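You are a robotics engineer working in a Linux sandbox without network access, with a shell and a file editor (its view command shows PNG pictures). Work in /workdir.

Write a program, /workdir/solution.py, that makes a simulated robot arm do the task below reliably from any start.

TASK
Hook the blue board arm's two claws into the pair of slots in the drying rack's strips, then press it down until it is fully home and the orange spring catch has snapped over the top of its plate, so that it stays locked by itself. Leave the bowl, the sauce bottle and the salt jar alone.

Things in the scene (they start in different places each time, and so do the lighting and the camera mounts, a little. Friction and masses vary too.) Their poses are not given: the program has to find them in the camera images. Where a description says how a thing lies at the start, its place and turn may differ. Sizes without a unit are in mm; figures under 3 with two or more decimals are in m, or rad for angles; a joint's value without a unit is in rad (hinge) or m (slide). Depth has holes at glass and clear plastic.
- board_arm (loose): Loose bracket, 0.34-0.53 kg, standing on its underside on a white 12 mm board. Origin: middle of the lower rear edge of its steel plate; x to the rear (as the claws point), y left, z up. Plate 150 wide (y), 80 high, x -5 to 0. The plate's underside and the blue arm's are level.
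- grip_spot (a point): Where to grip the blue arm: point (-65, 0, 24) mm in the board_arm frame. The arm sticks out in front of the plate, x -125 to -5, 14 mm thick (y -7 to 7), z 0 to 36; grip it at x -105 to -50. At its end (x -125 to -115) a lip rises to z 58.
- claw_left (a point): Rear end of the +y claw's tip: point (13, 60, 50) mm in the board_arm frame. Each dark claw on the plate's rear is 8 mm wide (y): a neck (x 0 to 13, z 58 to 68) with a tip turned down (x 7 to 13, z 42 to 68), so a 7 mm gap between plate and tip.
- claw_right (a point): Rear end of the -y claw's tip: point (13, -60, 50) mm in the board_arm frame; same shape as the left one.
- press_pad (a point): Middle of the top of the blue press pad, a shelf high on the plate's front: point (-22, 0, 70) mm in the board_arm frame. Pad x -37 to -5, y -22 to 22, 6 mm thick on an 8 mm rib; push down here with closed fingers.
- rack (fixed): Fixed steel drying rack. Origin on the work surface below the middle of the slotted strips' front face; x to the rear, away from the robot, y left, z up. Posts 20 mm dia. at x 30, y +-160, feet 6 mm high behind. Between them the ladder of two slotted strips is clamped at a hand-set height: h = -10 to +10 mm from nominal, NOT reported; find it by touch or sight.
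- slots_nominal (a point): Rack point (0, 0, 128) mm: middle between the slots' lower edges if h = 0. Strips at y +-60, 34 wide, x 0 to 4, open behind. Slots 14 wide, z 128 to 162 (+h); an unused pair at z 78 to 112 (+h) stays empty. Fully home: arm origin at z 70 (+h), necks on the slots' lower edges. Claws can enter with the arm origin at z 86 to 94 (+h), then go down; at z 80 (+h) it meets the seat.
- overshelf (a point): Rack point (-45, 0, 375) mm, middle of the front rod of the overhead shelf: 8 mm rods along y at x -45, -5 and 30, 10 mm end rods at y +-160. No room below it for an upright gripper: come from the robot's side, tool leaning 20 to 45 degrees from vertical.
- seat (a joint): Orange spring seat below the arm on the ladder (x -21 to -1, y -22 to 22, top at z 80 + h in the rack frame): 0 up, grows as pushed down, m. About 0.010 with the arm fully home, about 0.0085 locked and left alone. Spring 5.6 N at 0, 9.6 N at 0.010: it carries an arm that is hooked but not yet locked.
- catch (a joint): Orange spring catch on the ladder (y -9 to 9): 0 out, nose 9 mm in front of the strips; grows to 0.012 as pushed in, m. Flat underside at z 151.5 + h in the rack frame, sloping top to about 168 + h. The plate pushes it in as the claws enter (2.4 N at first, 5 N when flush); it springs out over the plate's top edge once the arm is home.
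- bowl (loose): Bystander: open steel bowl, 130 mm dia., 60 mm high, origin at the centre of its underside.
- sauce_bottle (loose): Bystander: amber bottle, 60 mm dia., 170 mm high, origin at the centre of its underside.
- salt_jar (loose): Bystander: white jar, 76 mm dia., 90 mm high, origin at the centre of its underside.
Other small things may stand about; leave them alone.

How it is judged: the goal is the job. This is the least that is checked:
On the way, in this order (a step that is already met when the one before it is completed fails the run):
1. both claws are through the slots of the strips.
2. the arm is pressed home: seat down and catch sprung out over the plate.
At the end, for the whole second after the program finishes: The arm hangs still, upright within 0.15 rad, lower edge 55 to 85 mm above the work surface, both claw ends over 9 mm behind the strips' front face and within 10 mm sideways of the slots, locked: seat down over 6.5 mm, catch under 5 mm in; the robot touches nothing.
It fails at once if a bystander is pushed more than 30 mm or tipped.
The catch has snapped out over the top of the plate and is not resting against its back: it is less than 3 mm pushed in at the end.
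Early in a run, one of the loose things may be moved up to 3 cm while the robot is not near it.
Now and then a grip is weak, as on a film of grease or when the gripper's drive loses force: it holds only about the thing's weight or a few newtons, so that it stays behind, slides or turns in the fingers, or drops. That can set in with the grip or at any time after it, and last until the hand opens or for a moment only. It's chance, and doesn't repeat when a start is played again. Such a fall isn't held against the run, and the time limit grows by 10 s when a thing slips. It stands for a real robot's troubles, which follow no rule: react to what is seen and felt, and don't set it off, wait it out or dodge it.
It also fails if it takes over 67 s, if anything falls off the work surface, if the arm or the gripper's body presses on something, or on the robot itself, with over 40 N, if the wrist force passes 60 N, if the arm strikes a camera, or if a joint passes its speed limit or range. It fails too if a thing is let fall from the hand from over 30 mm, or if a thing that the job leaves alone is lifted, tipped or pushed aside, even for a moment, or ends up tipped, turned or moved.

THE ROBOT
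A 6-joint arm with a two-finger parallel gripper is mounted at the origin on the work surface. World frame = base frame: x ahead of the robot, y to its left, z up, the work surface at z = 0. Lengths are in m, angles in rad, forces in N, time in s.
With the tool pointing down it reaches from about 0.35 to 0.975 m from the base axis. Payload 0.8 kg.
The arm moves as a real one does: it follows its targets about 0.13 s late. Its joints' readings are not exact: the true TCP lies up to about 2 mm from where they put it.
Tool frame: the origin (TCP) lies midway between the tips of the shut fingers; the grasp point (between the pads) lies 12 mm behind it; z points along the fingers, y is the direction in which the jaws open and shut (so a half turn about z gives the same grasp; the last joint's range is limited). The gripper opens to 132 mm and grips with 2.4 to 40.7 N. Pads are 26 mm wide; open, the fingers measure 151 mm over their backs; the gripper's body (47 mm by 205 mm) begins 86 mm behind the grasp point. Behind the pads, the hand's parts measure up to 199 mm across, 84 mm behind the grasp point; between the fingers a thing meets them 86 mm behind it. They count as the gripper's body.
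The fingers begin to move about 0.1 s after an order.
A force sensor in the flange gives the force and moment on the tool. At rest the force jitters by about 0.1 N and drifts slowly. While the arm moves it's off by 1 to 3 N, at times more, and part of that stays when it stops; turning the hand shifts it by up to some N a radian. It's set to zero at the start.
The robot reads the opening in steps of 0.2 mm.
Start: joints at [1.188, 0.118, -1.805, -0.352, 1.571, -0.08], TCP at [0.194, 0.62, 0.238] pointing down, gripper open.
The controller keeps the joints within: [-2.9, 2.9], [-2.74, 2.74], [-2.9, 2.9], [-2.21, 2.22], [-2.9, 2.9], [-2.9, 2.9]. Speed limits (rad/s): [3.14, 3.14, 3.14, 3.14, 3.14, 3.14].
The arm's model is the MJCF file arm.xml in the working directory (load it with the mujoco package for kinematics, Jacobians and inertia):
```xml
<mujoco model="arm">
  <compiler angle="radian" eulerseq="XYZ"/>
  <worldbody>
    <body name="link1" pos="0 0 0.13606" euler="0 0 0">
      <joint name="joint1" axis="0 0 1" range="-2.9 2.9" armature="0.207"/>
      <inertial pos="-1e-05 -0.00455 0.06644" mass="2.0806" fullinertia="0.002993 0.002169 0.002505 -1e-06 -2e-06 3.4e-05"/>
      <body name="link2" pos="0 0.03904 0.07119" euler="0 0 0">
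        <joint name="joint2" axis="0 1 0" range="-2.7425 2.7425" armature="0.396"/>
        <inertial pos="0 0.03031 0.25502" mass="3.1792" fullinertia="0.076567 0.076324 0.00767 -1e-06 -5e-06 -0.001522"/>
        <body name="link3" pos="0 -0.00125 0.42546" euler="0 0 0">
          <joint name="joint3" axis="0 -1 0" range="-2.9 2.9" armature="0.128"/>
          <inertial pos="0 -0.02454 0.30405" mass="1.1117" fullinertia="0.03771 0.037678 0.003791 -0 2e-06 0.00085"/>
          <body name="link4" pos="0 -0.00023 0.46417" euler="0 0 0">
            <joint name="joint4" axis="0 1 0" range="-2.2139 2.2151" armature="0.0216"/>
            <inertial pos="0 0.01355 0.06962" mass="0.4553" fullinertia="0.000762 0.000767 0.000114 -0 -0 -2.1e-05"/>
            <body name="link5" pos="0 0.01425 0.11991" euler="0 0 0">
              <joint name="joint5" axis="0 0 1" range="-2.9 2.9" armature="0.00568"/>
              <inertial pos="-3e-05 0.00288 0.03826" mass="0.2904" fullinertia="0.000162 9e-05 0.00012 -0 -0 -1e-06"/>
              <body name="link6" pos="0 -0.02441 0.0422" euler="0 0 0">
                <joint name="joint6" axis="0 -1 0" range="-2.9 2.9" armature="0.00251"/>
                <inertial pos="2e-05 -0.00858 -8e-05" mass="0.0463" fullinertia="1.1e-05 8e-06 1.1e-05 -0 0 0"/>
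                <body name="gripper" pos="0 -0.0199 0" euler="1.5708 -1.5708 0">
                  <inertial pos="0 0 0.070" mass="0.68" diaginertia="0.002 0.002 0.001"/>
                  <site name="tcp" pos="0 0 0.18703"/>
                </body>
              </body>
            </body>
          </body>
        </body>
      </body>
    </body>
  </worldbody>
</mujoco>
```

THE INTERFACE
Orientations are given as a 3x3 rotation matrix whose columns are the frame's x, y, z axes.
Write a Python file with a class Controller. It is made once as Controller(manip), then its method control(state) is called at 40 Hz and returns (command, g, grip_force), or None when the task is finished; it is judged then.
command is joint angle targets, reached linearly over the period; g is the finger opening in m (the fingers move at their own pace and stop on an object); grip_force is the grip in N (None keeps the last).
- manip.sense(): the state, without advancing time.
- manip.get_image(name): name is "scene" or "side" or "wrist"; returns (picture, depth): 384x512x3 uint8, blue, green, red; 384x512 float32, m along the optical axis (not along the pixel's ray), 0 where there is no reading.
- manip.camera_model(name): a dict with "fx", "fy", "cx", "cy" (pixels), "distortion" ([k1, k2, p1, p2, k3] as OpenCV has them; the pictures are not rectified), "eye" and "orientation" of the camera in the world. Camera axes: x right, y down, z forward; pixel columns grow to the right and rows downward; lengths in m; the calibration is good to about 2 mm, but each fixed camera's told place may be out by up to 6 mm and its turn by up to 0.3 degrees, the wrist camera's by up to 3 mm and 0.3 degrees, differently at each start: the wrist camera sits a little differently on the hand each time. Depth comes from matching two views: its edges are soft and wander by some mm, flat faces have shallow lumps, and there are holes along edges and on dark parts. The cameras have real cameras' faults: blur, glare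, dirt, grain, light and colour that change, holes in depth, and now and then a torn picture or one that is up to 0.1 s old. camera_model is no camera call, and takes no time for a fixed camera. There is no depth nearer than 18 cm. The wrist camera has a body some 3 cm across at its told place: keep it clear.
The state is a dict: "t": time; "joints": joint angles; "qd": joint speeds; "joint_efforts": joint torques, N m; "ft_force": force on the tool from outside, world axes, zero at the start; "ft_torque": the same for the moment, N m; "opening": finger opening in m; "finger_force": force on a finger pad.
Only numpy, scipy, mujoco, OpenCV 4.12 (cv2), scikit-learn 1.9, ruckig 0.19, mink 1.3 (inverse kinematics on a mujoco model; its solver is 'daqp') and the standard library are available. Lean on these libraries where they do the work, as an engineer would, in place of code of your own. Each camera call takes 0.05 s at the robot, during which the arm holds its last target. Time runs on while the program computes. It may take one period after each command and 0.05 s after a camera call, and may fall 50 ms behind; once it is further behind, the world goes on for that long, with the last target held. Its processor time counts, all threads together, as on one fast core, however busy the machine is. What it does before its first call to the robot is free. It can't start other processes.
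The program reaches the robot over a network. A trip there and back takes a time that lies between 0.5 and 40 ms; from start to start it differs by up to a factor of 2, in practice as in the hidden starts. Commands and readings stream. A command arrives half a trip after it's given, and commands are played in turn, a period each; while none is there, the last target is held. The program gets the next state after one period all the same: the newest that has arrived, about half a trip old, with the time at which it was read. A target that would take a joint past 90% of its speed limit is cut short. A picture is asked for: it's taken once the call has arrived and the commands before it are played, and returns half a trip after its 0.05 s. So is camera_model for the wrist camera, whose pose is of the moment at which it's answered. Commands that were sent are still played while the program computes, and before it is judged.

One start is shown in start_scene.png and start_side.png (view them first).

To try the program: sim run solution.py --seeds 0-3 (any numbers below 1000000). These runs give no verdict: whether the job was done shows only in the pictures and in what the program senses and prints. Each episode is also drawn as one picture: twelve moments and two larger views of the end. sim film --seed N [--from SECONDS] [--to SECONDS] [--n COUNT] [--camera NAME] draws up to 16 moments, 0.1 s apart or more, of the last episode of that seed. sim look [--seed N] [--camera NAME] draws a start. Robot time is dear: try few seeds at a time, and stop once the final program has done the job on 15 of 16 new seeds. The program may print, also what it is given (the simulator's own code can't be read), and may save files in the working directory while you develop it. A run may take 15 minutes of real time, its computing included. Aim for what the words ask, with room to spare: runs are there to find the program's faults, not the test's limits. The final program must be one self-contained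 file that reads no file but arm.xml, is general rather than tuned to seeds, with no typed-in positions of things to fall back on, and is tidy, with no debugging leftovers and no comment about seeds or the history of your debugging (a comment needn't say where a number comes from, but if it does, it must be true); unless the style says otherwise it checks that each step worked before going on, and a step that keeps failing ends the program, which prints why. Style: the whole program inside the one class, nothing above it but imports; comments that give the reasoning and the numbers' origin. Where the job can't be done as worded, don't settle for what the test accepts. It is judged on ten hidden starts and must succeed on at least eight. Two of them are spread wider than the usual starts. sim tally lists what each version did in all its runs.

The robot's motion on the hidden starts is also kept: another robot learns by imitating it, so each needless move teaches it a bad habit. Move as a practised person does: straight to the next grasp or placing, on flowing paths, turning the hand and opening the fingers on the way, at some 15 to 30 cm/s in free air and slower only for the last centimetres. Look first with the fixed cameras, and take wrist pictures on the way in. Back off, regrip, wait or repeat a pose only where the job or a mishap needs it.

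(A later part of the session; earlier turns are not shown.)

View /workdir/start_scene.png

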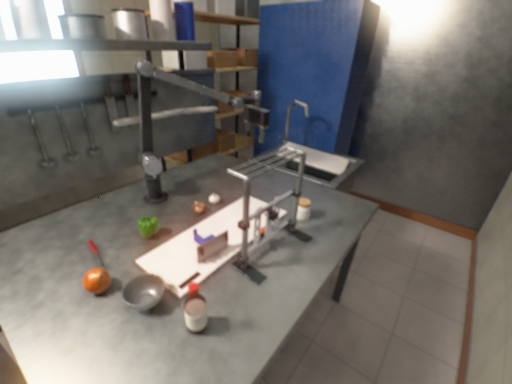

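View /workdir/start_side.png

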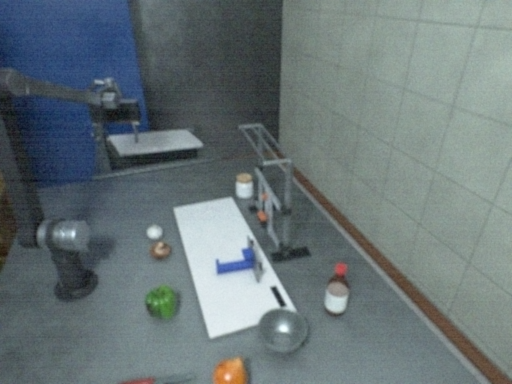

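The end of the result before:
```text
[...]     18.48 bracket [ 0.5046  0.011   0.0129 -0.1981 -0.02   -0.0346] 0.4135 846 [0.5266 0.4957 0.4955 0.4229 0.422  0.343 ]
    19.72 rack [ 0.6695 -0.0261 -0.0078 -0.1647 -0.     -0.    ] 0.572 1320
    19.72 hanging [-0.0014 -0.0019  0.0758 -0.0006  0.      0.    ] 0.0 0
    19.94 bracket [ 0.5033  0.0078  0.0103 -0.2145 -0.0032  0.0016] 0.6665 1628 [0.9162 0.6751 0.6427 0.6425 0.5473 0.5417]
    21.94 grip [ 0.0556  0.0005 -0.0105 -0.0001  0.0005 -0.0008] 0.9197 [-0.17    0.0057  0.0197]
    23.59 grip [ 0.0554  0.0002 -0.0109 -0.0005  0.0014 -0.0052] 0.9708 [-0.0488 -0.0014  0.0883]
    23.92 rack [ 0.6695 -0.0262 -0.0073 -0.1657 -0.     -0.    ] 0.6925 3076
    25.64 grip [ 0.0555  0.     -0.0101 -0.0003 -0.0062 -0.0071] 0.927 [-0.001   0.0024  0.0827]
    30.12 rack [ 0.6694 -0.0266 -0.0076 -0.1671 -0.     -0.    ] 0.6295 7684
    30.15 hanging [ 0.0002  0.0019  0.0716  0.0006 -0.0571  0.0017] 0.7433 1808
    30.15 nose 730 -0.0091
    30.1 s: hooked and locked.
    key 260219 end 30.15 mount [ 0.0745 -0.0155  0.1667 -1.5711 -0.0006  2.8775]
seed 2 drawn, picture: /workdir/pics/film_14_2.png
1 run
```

```bash
cd /workdir; sim film --seed 1 --from 6.5 --to 20 --n 16 --camera side; python dev/show.py 275220 6.6 20 6; cp pics/a.png pics/b.png;  python dev/show.py 260219 6.5 18 8
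```

```text
picture: /workdir/pics/part_0_1.png
6.64 set [-139.1  -59.1   74.9] is [-162.9  -92.9   51.8] v193 F [-7.3 -0.2 -7.1] M [ 4 93 -7] o13.8 f40 cpu0 ['hook:222']
6.79 set [-123.   -28.6   89.9] is [-145.1  -62.8   69.2] v310 F [-5.6  0.1 -6.7] M [-6 30 -6] o13.9 f40 cpu0 ['hook:222']
6.94 set [-124.5  -28.6   90.2] is [-127.2  -32.7   87.1] v254 F [-5.6  0.4 -3. ] M [-19  42 -10] o14.3 f40 cpu0 ['recover:340']
7.09 set [-133.1  -28.6   91.7] is [-123.7  -18.2   89.4] v 72 F [-4.9  2.7 -6.5] M [16 55  9] o14.3 f40 cpu0 ['recover:340']
7.24 set [-144.2  -28.6   93.8] is [-128.1  -29.3   96.4] v 65 F [-5.  -0.4 -7.4] M [-12  63  -8] o14.1 f40 cpu1 ['recover:340']
7.39 set [-149.7  -28.6   94.8] is [-139.4  -31.    97.5] v 73 F [-6.  -0.2 -7.3] M [-1 79 -4] o13.9 f40 cpu0 ['recover:340']
7.54 set [-150.   -28.6   94.9] is [-146.8  -33.    98.1] v 34 F [-6.4  0.2 -7.2] M [ 1 93 -5] o14.1 f40 cpu0 ['recover:340']
7.69 set [-150.   -28.6   94.9] is [-147.7  -31.7   99.1] v 15 F [-5.5 -0.4 -6.8] M [-1 82 -7] o13.9 f40 cpu0 ['recover:340']
7.84 set [-150.   -28.6   92.7] is [-148.   -30.8   98.8] v  2 F [-5.9 -0.1 -4.4] M [ -4  67 -10] o13.9 f40 cpu0 ['recover:340']
7.99 set [-150.   -28.6   86.7] is [-147.1  -30.2   98.6] v 15 F [-7.1 -0.5  0.6] M [-5 44 -8] o13.9 f40 cpu0 ['recover:340']
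8.14 set [-152.2  -28.6   84.4] is [-146.9  -29.9   93.4] v 66 F [-6.7 -0.1  2.4] M [-10   9 -12] o13.9 f40 cpu0 ['recover:340']
8.29 set [-157.3  -28.6   79. ] is [-149.4  -29.9   88.9] v 41 F [-7.5 -0.6  3.5] M [-18   2 -17] o13.9 f40 cpu0 ['recover:340']
8.44 set [-162.4  -28.6   73.5] is [-155.8  -29.9   81.2] v 65 F [-7.8 -1.1  1.8] M [-27  22 -19] o13.9 f40 cpu0 ['recover:340']
8.59 set [-167.6  -28.6   68. ] is [-162.2  -27.5   73.2] v 85 F [-5.8 -0.  -1.1] M [-22   4 -15] o14.1 f40 cpu0 ['recover:340']
8.74 set [-172.7  -28.6   62.6] is [-163.3  -27.2   72.3] v 28 F [-2.9 -0.9  2.4] M [-21 -48 -14] o14.1 f40 cpu0 ['recover:340']
8.89 set [-177.9  -28.6   57.1] is [-169.6  -27.3   65.4] v 53 F [-3.4 -0.9  2. ] M [-16 -49 -10] o14.1 f40 cpu1 ['recover:340']
9.04 set [-183.   -28.6   51.7] is [-175.6  -27.3   59.3] v 55 F [-3.1 -0.6  2. ] M [-16 -47  -8] o14.1 f40 cpu0 ['recover:340']
9.19 set [-188.2  -28.6   46.2] is [-181.2  -27.3   53.8] v 51 F [-3.3 -0.3  3.4] M [-16 -44  -8] o14.1 f40 cpu1 ['recover:340']
9.34 set [-193.3  -28.6   40.7] is [-186.7  -27.3   47.8] v 53 F [-4.5 -0.5  3.1] M [-15 -39  -7] o14.1 f40 cpu1 ['recover:340']
9.49 set [-198.4  -28.6   35.3] is [-192.2  -27.4   41.8] v 54 F [-4.4  0.6  2.5] M [ -7 -32  -4] o14.1 f40 cpu0 ['recover:340']
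9.64 set [-203.6  -28.6   29.8] is [-197.9  -27.4   35.9] v 55 F [-5.3  0.1  2.9] M [ -3 -17  -1] o14.1 f40 cpu0 ['recover:340']
9.79 set [-208.7  -28.6   24.4] is [-203.7  -27.4   29.8] v 53 F [-7.6 -0.6  3.4] M [ -5 -22  -3] o13.9 f40 cpu0 ['recover:340']
9.94 set [-212.8  -28.6   20. ] is [-204.   -27.4   29.6] v  4 F [-4.9  0.3  5.5] M [ -4 -62  -4] o14.1 f40 cpu0 ['recover:340']
10.09 set [-211.3  -28.4   21.7] is [-206.1  -27.4   28.4] v  6 F [-6.4  0.5  9.3] M [  4 -60   1] o13.9 f40 cpu1 ['recover:340']
10.24 set [-206.3  -27.7   27.2] is [-206.4  -27.4   28.2] v  0 F [-6.8  0.5 10. ] M [  6 -57   1] o13.9 f2 cpu0 ['recover:342']
10.39 set [-204.3  -27.4   29.4] is [-208.6  -28.7   26.2] v109 F [-9.4  0.3  8.2] M [ 1 12  1] o17.3 f0 cpu0 ['recover:342']
10.54 set [-204.3  -27.4   30.7] is [-210.7  -30.5   23. ] v 55 F [-5.2 -0.7 -2.6] M [-10  23  -4] o44.5 f0 cpu0 ['recover:346']
10.69 set [-204.3  -27.4   43. ] is [-210.3  -28.2   24. ] v 54 F [-5.7 -0.3 -2.3] M [-2 27 -2] o71.6 f0 cpu0 ['recover:346']
10.84 set [-204.3  -27.4   72.7] is [-209.5  -27.7   34.2] v126 F [-6.1  1.2 -2.4] M [-1 30 -1] o74.8 f0 cpu0 ['recover:346']
10.99 set [-204.3  -27.4  113.4] is [-209.6  -27.    59.3] v206 F [-5.1 -0.5 -2.5] M [-4 33 -1] o75.0 f0 cpu0 ['recover:346']
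11.14 set [-204.3  -27.4  152.3] is [-208.7  -27.1   97.5] v269 F [-5.2  0.4 -2.8] M [-3 28 -2] o75.0 f0 cpu0 ['recover:346']
11.29 set [-204.3  -27.4  177.2] is [-208.   -27.   136.7] v245 F [-5.4  0.8 -1.7] M [-4 27 -1] o75.0 f0 cpu1 ['recover:346']
11.44 set [-204.3  -27.4  185.2] is [-207.4  -24.9  165.1] v143 F [-5.8 -0.9 -2.2] M [-3 26 -2] o75.0 f0 cpu0 ['recover:346']
11.59 set [-204.3  -27.4  185.6] is [-207.1  -21.1  176.7] v 51 F [-6.1  1.  -2.1] M [ 3 27  0] o75.0 f0 cpu0 ['recover:346']
11.74 set [-204.3  -27.4  185.6] is [-206.3  -23.8  180.9] v 31 F [-5.1 -0.2 -2.1] M [-6 28 -3] o75.0 f0 cpu0 ['recover:346']
11.97 set [-204.3  -27.4  185.6] is [-204.8  -25.9  184.1] v 13 F [-5.6 -0.2 -1.9] M [-4 27 -2] o75.0 f0 cpu8 ['recover:346']
12.12 set [-200.9  -30.5  183.8] is [-201.2  -30.1  183.1] v  6 F [-5.1  0.1 -2.2] M [-3 28 -2] o75.0 f0 cpu21 ['recover:346']
12.28 set [-200.9  -30.5  183.8] is [-201.1  -30.6  183.5] v  2 F [-5.5  0.4 -2.1] M [-3 28 -1] o75.0 f0 cpu36 ['recover:346']
12.43 set [-199.9  -30.5  181.8] is [-201.1  -30.8  183.7] v  0 F [-5.7  0.4 -1.8] M [-3 27 -2] o75.0 f0 cpu0 ['recover:348']
12.57 set [-193.7  -30.1  170.4] is [-199.9  -31.2  184.3] v 25 F [-5.9  0.9 -0.9] M [-2 28  1] o75.0 f0 cpu1 ['recover:348']
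12.72 set [-185.1  -29.5  154.6] is [-194.9  -31.7  175. ] v106 F [-6.5 -0.5 -0.4] M [-1 26 -3] o75.0 f0 cpu0 ['recover:348']
12.88 set [-177.1  -29.   138.6] is [-187.   -31.1  159.7] v117 F [-5.1  0.  -1.4] M [-4 22 -2] o75.0 f0 cpu1 ['recover:348']
13.03 set [-173.2  -28.7  121.5] is [-178.7  -30.6  143.9] v117 F [-6.1  0.9 -0.3] M [-4 19 -3] o75.0 f0 cpu1 ['recover:348']
13.18 set [-172.1  -28.7  103.6] is [-173.6  -30.3  127.2] v118 F [-4.9  1.5 -0. ] M [-3 16 -1] o75.0 f0 cpu1 ['recover:348']
13.32 set [-171.   -28.8   85.6] is [-171.7  -30.2  109.3] v119 F [-4.1  0.9 -1.1] M [-4 12 -2] o75.0 f0 cpu1 ['recover:348']
13.47 set [-170.   -28.8   68.2] is [-170.4  -30.2   91.5] v119 F [-5.7 -0.2 -0.2] M [-2 10  0] o75.0 f0 cpu1 ['recover:348']
13.62 set [-169.5  -28.8   59. ] is [-169.3  -30.1   74. ] v109 F [-4.  -0.  -0.4] M [-6  7 -2] o54.3 f0 cpu0 ['recover:348']
13.78 set [-169.4  -28.8   58.3] is [-169.2  -29.8   62.1] v 51 F [-3.8 -0.  -0.8] M [-3  4 -2] o40.7 f0 cpu0 ['recover:348']
13.93 set [-169.4  -28.8   58.3] is [-169.   -29.3   59.3] v  6 F [-4.6  0.7 -0.7] M [-2  4 -2] o40.0 f0 cpu0 ['recover:352']
14.07 set [-169.4  -28.8   58.3] is [-169.1  -28.9   58.8] v  4 F [-4.4  0.7 -0. ] M [-3  5 -2] o24.1 f0 cpu0 ['recover:352']
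14.22 set [-169.4  -28.8   59. ] is [-169.5  -30.5   58.8] v  1 F [-4.6  0.9  0.7] M [-7 18 -1] o13.8 f40 cpu0 ['recover:353']
14.38 set [-169.4  -28.8   66.7] is [-169.5  -30.5   58.8] v  0 F [-4.   0.5 -0.1] M [-16  -8  -1] o13.8 f40 cpu0 ['recover:353']
14.53 set [-169.4  -28.8   76.4] is [-173.1  -29.8   59.6] v 50 F [-3.9  0.5 -4.2] M [-23  -4   1] o13.8 f40 cpu0 ['recover:340']
14.68 set [-169.4  -28.8   78.8] is [-175.8  -27.4   65.8] v 93 F [-4.2  0.6 -7.1] M [ 0 29 -1] o13.8 f40 cpu1 ['recover:340']
14.82 set [-169.4  -28.8   79.5] is [-163.4  -28.4   82.4] v112 F [-3.  -0.4 -4. ] M [-6  5  0] o13.8 f40 cpu0 ['recover:340']
14.97 set [-169.4  -28.8   80.3] is [-165.8  -26.3   81.1] v 53 F [-4.7 -0.2 -6.2] M [-1 51 -1] o13.8 f40 cpu1 ['recover:340']
15.12 set [-169.4  -28.8   81. ] is [-165.1  -25.6   82.8] v 41 F [-5.1  0.1 -6.2] M [-2 52  0] o13.8 f40 cpu0 ['recover:340']
15.28 set [-169.4  -28.8   81.7] is [-163.7  -27.    87.2] v 11 F [-5.5  1.1 -7. ] M [-3 66 -2] o13.8 f40 cpu0 ['recover:340']
15.43 set [-169.4  -28.8   82.4] is [-164.   -27.3   87.2] v  8 F [-5.1 -0.4 -6.2] M [-1 86 -2] o13.8 f40 cpu1 ['recover:340']
15.57 set [-169.4  -28.8   83.1] is [-163.3  -28.    88.2] v  5 F [-6.   0.4 -7.5] M [-3 96 -2] o13.8 f40 cpu0 ['recover:340']
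15.72 set [-169.4  -28.8   83.3] is [-163.5  -28.6   88. ] v  7 F [-5.8  0.5 -7.9] M [ -3 108  -1] o13.8 f40 cpu0 ['recover:340']
15.88 set [-169.4  -28.8   83.3] is [-164.1  -30.4   87.9] v 19 F [-6.   0.2 -7.9] M [ -3 117  -2] o13.8 f40 cpu1 ['recover:340']
16.02 set [-169.4  -28.8   83.3] is [-165.6  -31.6   87.6] v 32 F [-5.8  0.5 -7. ] M [ -2 109  -2] o13.8 f40 cpu0 ['recover:340']
16.18 set [-169.4  -28.8   80.1] is [-168.3  -31.    84.8] v 11 F [-5.9  0.3 -7.4] M [  0 117  -3] o13.8 f40 cpu0 ['recover:340']
16.32 set [-169.4  -28.8   72.7] is [-168.4  -30.3   82.1] v 39 F [-5.   0.6 -6.7] M [ -3 109  -2] o13.8 f40 cpu1 ['recover:340']
16.48 set [-169.4  -28.8   65.2] is [-169.6  -30.2   74. ] v 52 F [-6.3  0.4 -7.9] M [ -3 115  -3] o13.8 f40 cpu1 ['recover:340']
16.62 set [-169.4  -28.8   57.7] is [-170.3  -29.3   66. ] v 58 F [-5.6  0.4 -6.9] M [ -2 113  -1] o13.8 f40 cpu1 ['recover:340']
16.77 set [-169.4  -28.8   50.2] is [-171.5  -29.1   57.7] v 54 F [-5.3 -0.3 -7.4] M [ -4 113  -5] o13.8 f40 cpu0 ['recover:340']
16.93 set [-169.4  -28.8   42.7] is [-172.4  -28.6   50. ] v 29 F [-6.7  0.1 -5.9] M [-11 111   8] o13.8 f40 cpu0 ['recover:340']
17.07 set [-169.5  -28.8   37.6] is [-167.1  -29.3   49.2] v 30 F [-7.9  0.2 -0.8] M [-9 43 -2] o13.8 f40 cpu0 ['recover:340']
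17.23 set [-172.2  -28.8   35.5] is [-163.6  -29.3   48. ] v 18 F [-8.9  0.7  4.6] M [ -7 -20  -3] o13.9 f8 cpu2 ['recover:340']
17.38 set [-176.9  -28.8   31.8] is [-166.1  -29.4   41.6] v 78 F [-7.5 -0.4  0.9] M [-9  4  2] o13.9 f8 cpu1 ['recover:340']
17.52 set [-181.7  -28.8   28. ] is [-168.8  -29.6   37.3] v  4 F [-5.8  0.4  1.2] M [-8  2  1] o13.9 f8 cpu0 ['recover:340']
17.68 set [-186.4  -28.8   24.3] is [-173.3  -29.5   32.4] v 50 F [-4.4  0.  -1.9] M [-16  -2  -5] o13.9 f8 cpu0 ['recover:340']
17.82 set [-191.1  -28.8   20.6] is [-177.7  -29.4   28.9] v 39 F [-3.4  0.6 -1.6] M [-16  -8  -2] o13.9 f8 cpu1 ['recover:340']
17.98 set [-194.5  -28.8   18. ] is [-182.6  -29.3   24.9] v 39 F [-4.1  0.2 -1.5] M [-15  -6  -2] o13.9 f8 cpu0 ['recover:340']
18.12 set [-194.6  -28.8   17.8] is [-186.7  -29.1   21.8] v 35 F [-3.4 -0.5 -1. ] M [-16 -12  -4] o13.9 f8 cpu0 ['recover:340']
18.27 set [-194.6  -28.8   17.8] is [-191.7  -28.5   18.7] v 26 F [-3.5  0.1 -1.8] M [-15  -2  -2] o13.9 f8 cpu52 ['recover:342']
18.52 set [-194.6  -28.8   17.8] is [-193.7  -28.    18.2] v 16 F [-4.7  0.2 -0.3] M [-4 20 -3] o14.7 f0 cpu2 ['recover:342']
18.67 set [-194.6  -28.8   18.5] is [-195.4  -27.5   16.8] v 16 F [-4.6 -0.3 -1.6] M [-4 24 -2] o39.7 f0 cpu0 ['recover:346']
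18.82 set [-194.6  -28.8   28.2] is [-195.5  -27.7   17.4] v 23 F [-5.3 -0.2 -2.2] M [-5 27 -2] o69.2 f0 cpu1 ['recover:346']
18.97 set [-194.6  -28.8   55.1] is [-195.8  -28.3   25. ] v 87 F [-5.4  0.5 -3. ] M [-3 30 -1] o74.7 f0 cpu0 ['recover:346']
19.12 set [-194.6  -28.8   94.8] is [-195.9  -28.5   47.8] v199 F [-6.1  0.2 -3.4] M [ 0 29  0] o75.0 f0 cpu0 ['recover:346']
19.27 set [-194.6  -28.8  136. ] is [-198.5  -27.7   82.1] v227 F [-4.7 -0.4 -2.9] M [-1 27 -1] o75.0 f0 cpu1 ['recover:346']
19.42 set [-194.6  -28.8  167.6] is [-200.2  -26.8  120.2] v272 F [-5.2  0.4 -1.7] M [-3 26 -3] o75.0 f0 cpu1 ['recover:346']
19.57 set [-194.6  -28.8  181.9] is [-199.6  -25.8  154. ] v186 F [-5.4 -0.  -2.2] M [-3 26 -2] o75.0 f0 cpu0 ['recover:346']
19.72 set [-194.6  -28.8  183.8] is [-199.3  -23.2  172. ] v 74 F [-6.1  0.2 -1.6] M [-3 26  0] o75.0 f0 cpu0 ['recover:346']
19.87 set [-194.6  -28.8  183.8] is [-198.   -24.3  178.2] v 46 F [-5.3 -0.3 -2.4] M [-7 29 -4] o75.0 f0 cpu0 ['recover:346']
6.69 set [-98.9  -0.1 102.4] is [-106.4    1.9  104.7] v112 F [-1.3 -2.  -4.4] M [-5 32 -3] o13.9 f40 cpu0 ['hook:222']
6.89 set [-104.2   -0.1  102.9] is [-103.     4.7  101.9] v 54 F [-8.8 -2.4  4.2] M [-22 201  17] o13.8 f40 cpu1 ['recover:340']
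7.09 set [-126.    -0.1  105.1] is [-99.4  -5.3 109.6] v 93 F [-1.  -1.9 -3.3] M [-4 35 -4] o13.8 f40 cpu1 ['recover:340']
7.29 set [-146.5   -0.1  107.1] is [-120.5   -5.2  109.6] v112 F [-2.  -2.3 -4.3] M [ 1 70  1] o13.8 f40 cpu2 ['recover:340']
7.49 set [-150.    -0.1  107.4] is [-139.9   -3.2  110.6] v 70 F [-2.2 -1.4 -4.8] M [-1 85  0] o13.8 f40 cpu1 ['recover:340']
7.69 set [-150.    -0.1  107.4] is [-144.9   -2.2  111.2] v 31 F [-1.9 -2.  -4.7] M [-3 75 -2] o13.8 f40 cpu3 ['recover:340']
7.89 set [-150.    -0.1  101.8] is [-148.2   -0.6  108.7] v 11 F [-1.7 -2.2 -4.5] M [-2 75 -1] o13.8 f40 cpu0 ['recover:340']
8.09 set [-150.    -0.1   91.8] is [-149.4    0.1  101.5] v 53 F [-3.2 -1.3 -2.5] M [-5 71  0] o13.8 f40 cpu0 ['recover:340']
8.29 set [-150.9   -0.1   87.1] is [-145.8    0.5  100.9] v 20 F [-5.1 -1.4  7.7] M [ -3 -21  -2] o13.9 f8 cpu0 ['recover:340']
8.49 set [-150.3    0.    89.6] is [-145.2    0.6  100.8] v  2 F [-5.7 -1.9 10.5] M [ -2 -32  -1] o13.9 f8 cpu0 ['recover:340']
8.69 set [-146.3    0.5   99.7] is [-145.4    0.6  100.8] v  1 F [-4.5 -2.5  6.9] M [  0 -23  -1] o13.9 f8 cpu0 ['recover:342']
8.89 set [-145.8    0.6  101.5] is [-145.3    0.2   98.9] v 86 F [-0.1 -1.7 -0.2] M [-3 17 -3] o37.9 f0 cpu0 ['recover:346']
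9.09 set [-145.8    0.6  118.1] is [-146.6   -1.8  100.1] v 84 F [-2.1 -2.3 -1.2] M [-7 37 -5] o72.6 f0 cpu1 ['recover:346']
9.29 set [-145.8    0.6  156.5] is [-149.6   -3.4  114.7] v117 F [-1.9 -2.1 -2.3] M [-4 39 -5] o75.0 f0 cpu2 ['recover:346']
9.49 set [-145.8    0.6  188.1] is [-148.9    1.4  152.5] v196 F [-1.4 -2.2 -1.6] M [-3 26 -4] o75.0 f0 cpu0 ['recover:346']
9.69 set [-145.8    0.6  194.5] is [-149.1    5.7  183.4] v 96 F [-1.1 -1.5 -0.8] M [ 2 22  2] o75.0 f0 cpu1 ['recover:346']
9.89 set [-145.8    0.6  194.5] is [-150.1    4.7  189.1] v 15 F [-1.9 -1.4 -1.8] M [-1 24 -2] o75.0 f0 cpu0 ['recover:346']
10.19 set [-145.8    0.6  194.5] is [-146.8    1.6  193.1] v 12 F [-2.2 -1.8 -1.2] M [-2 22 -3] o75.0 f0 cpu14 ['recover:346']
10.39 set [-147.1    2.5  197.2] is [-147.4    2.5  196.7] v  4 F [-2.2 -1.2 -0.9] M [-3 22 -4] o75.0 f0 cpu43 ['recover:346']
10.59 set [-148.1    2.5  196.3] is [-147.1    2.3  197. ] v  1 F [-2.1 -1.7 -0.9] M [-2 21 -2] o75.0 f0 cpu2 ['recover:348']
10.79 set [-161.4    2.8  185.8] is [-147.9    2.2  197.2] v 10 F [-2.  -1.7 -1. ] M [-2 21 -2] o75.0 f0 cpu1 ['recover:348']
10.99 set [-180.1    3.2  170.8] is [-158.8    1.3  189.7] v158 F [-0.9 -1.8 -0.3] M [-4 21 -1] o75.0 f0 cpu0 ['recover:348']
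11.19 set [-198.8    3.7  155.9] is [-179.5    2.   171.8] v133 F [-2.  -2.   0.6] M [-5 19 -2] o75.0 f0 cpu2 ['recover:348']
11.39 set [-209.9    3.9  139.2] is [-199.     3.3  155.7] v117 F [-2.2 -2.4 -0.4] M [-3 17 -2] o75.0 f0 cpu0 ['recover:348']
11.59 set [-209.2    3.9  116. ] is [-209.     4.1  139.8] v113 F [-0.6 -1.1  0.8] M [-3  5  0] o75.0 f0 cpu0 ['recover:348']
11.79 set [-207.8    3.9   92.1] is [-214.     5.3  111.3] v 98 F [-1.9 -1.5  1.2] M [-4  7 -3] o75.0 f0 cpu0 ['recover:348']
11.99 set [-206.7    3.9   73.1] is [-212.9    5.6   87.7] v114 F [-1.9 -1.7  0.8] M [-6  4 -1] o55.9 f0 cpu2 ['recover:348']
12.19 set [-206.5    3.9   70.8] is [-211.3    5.2   71. ] v 42 F [-1.4 -1.6 -0.2] M [-4  0 -3] o40.3 f0 cpu1 ['recover:348']
12.39 set [-206.5    3.9   70.8] is [-207.7    4.5   70.4] v  8 F [-1.9 -1.6 -0.1] M [-3  0 -3] o39.7 f0 cpu1 ['recover:352']
12.59 set [-206.5    3.9   70.9] is [-206.8    2.6   70.6] v  1 F [-2.7 -2.  -0.1] M [-3 12 -3] o13.8 f40 cpu0 ['recover:353']
12.79 set [-206.5    3.9   79.2] is [-206.8    2.5   70.7] v  0 F [-2.4 -1.5 -0.5] M [-6 -1 -2] o13.8 f40 cpu1 ['recover:353']
12.99 set [-206.5    3.9   90.4] is [-212.4    1.8   72.7] v 47 F [-1.9 -1.7 -5.1] M [-5 18 -2] o13.8 f40 cpu0 ['recover:340']
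13.19 set [-206.5    3.9   91.7] is [-205.     3.1   90.1] v 99 F [-1.7 -2.5 -5.8] M [-4 22 -4] o13.8 f40 cpu0 ['recover:340']
13.39 set [-206.5    3.9   92.7] is [-201.1    3.5   95.9] v 36 F [-1.4 -1.4 -5.1] M [-5 30 -3] o13.8 f40 cpu1 ['recover:340']
13.59 set [-206.5    3.9   93.7] is [-200.1    5.1   99.4] v 42 F [-2.4 -2.5 -5.1] M [-1 39 -3] o13.8 f40 cpu0 ['recover:340']
13.79 set [-206.5    3.9   94.7] is [-200.1    5.5  100.3] v  5 F [-1.7 -2.4 -4.9] M [-4 64 -2] o13.8 f40 cpu0 ['recover:340']
13.99 set [-206.5    3.9   95.5] is [-199.     5.8  101.4] v  3 F [-2.3 -1.7 -4.8] M [-4 78 -3] o13.8 f40 cpu1 ['recover:340']
14.19 set [-206.5    3.9   95.8] is [-199.     5.8  101.2] v  7 F [-2.2 -1.7 -4.2] M [-5 90 -1] o13.8 f40 cpu0 ['recover:340']
14.39 set [-206.5    3.9   95.8] is [-199.5    5.2  101.8] v 16 F [-1.4 -1.8 -4.1] M [-4 84 -1] o13.8 f40 cpu0 ['recover:340']
14.59 set [-206.5    3.9   92.5] is [-204.1    4.7   97.9] v 14 F [-2.  -0.8 -4.1] M [-3 93 -1] o13.8 f40 cpu0 ['recover:340']
14.79 set [-206.5    3.9   82.6] is [-205.5    4.4   92.5] v 50 F [-2.6 -2.  -3.9] M [-4 90 -3] o13.8 f40 cpu0 ['recover:340']
14.99 set [-206.5    3.9   72.6] is [-207.3    3.9   81.4] v 58 F [-2.6 -1.9 -4. ] M [-6 89 -4] o13.8 f40 cpu0 ['recover:340']
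15.19 set [-206.5    3.9   62.6] is [-209.6    3.6   70. ] v 57 F [-2.5 -1.  -4.6] M [-5 94 -3] o13.8 f40 cpu1 ['recover:340']
15.39 set [-206.5    3.9   52.6] is [-207.     3.8   62.8] v 24 F [-3.6 -1.6 -1.1] M [-7 74 -3] o13.8 f40 cpu1 ['recover:340']
15.59 set [-207.9    3.9   49.1] is [-201.2    4.    61.7] v 18 F [-5.7 -1.3  7.5] M [ -2 -23  -3] o13.9 f8 cpu1 ['recover:340']
15.79 set [-210.5    3.9   47.4] is [-202.3    4.    57. ] v 95 F [-5.2 -1.3  8.2] M [ -2 -23  -3] o13.9 f8 cpu0 ['recover:340']
15.99 set [-204.4    4.    56.3] is [-205.1    4.2   50.7] v  0 F [-2.  -1.4  2.2] M [-4 -6 -4] o13.9 f8 cpu0 ['recover:342']
16.19 set [-200.9    4.    61.5] is [-202.5    4.5   59.7] v194 F [-2.  -1.6  1.1] M [-4 20 -4] o19.6 f0 cpu0 ['recover:342']
16.39 set [-200.9    4.    66.8] is [-202.1    0.8   61.2] v 21 F [-2.3 -2.2 -1. ] M [-5 37 -4] o58.3 f0 cpu0 ['recover:346']
16.59 set [-200.9    4.    98.5] is [-199.8    0.4   66.7] v107 F [-1.2 -1.8 -1.5] M [ 4 33  0] o74.7 f0 cpu0 ['recover:346']
16.79 set [-200.9    4.   148.8] is [-199.9    1.7   98.9] v214 F [-1.6 -2.4 -1.3] M [-3 26 -3] o75.0 f0 cpu0 ['recover:346']
16.99 set [-200.9    4.   187.1] is [-204.     5.2  143.6] v249 F [-0.9 -2.1 -1.7] M [-3 24 -3] o75.0 f0 cpu1 ['recover:346']
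17.19 set [-200.9    4.   197.1] is [-204.4    4.7  180.2] v125 F [-2.3 -2.5 -0.4] M [-8 20 -5] o75.0 f0 cpu0 ['recover:346']
17.39 set [-200.9    4.   197.2] is [-205.8    6.7  189. ] v 19 F [-1.9 -1.6 -1.1] M [-4 24 -3] o75.0 f0 cpu0 ['recover:346']
17.69 set [-200.9    4.   197.2] is [-202.1    4.8  195.1] v 15 F [-2.1 -1.6 -0.8] M [-2 21 -2] o75.0 f0 cpu11 ['recover:346']
17.89 set [-201.3    5.2  197. ] is [-201.6    5.2  196.4] v  5 F [-2.4 -1.2 -1.2] M [-2 22 -3] o75.0 f0 cpu27 ['recover:346']
```

View /workdir/pics/part_0_1.png

View /workdir/pics/b.png

View /workdir/pics/a.png

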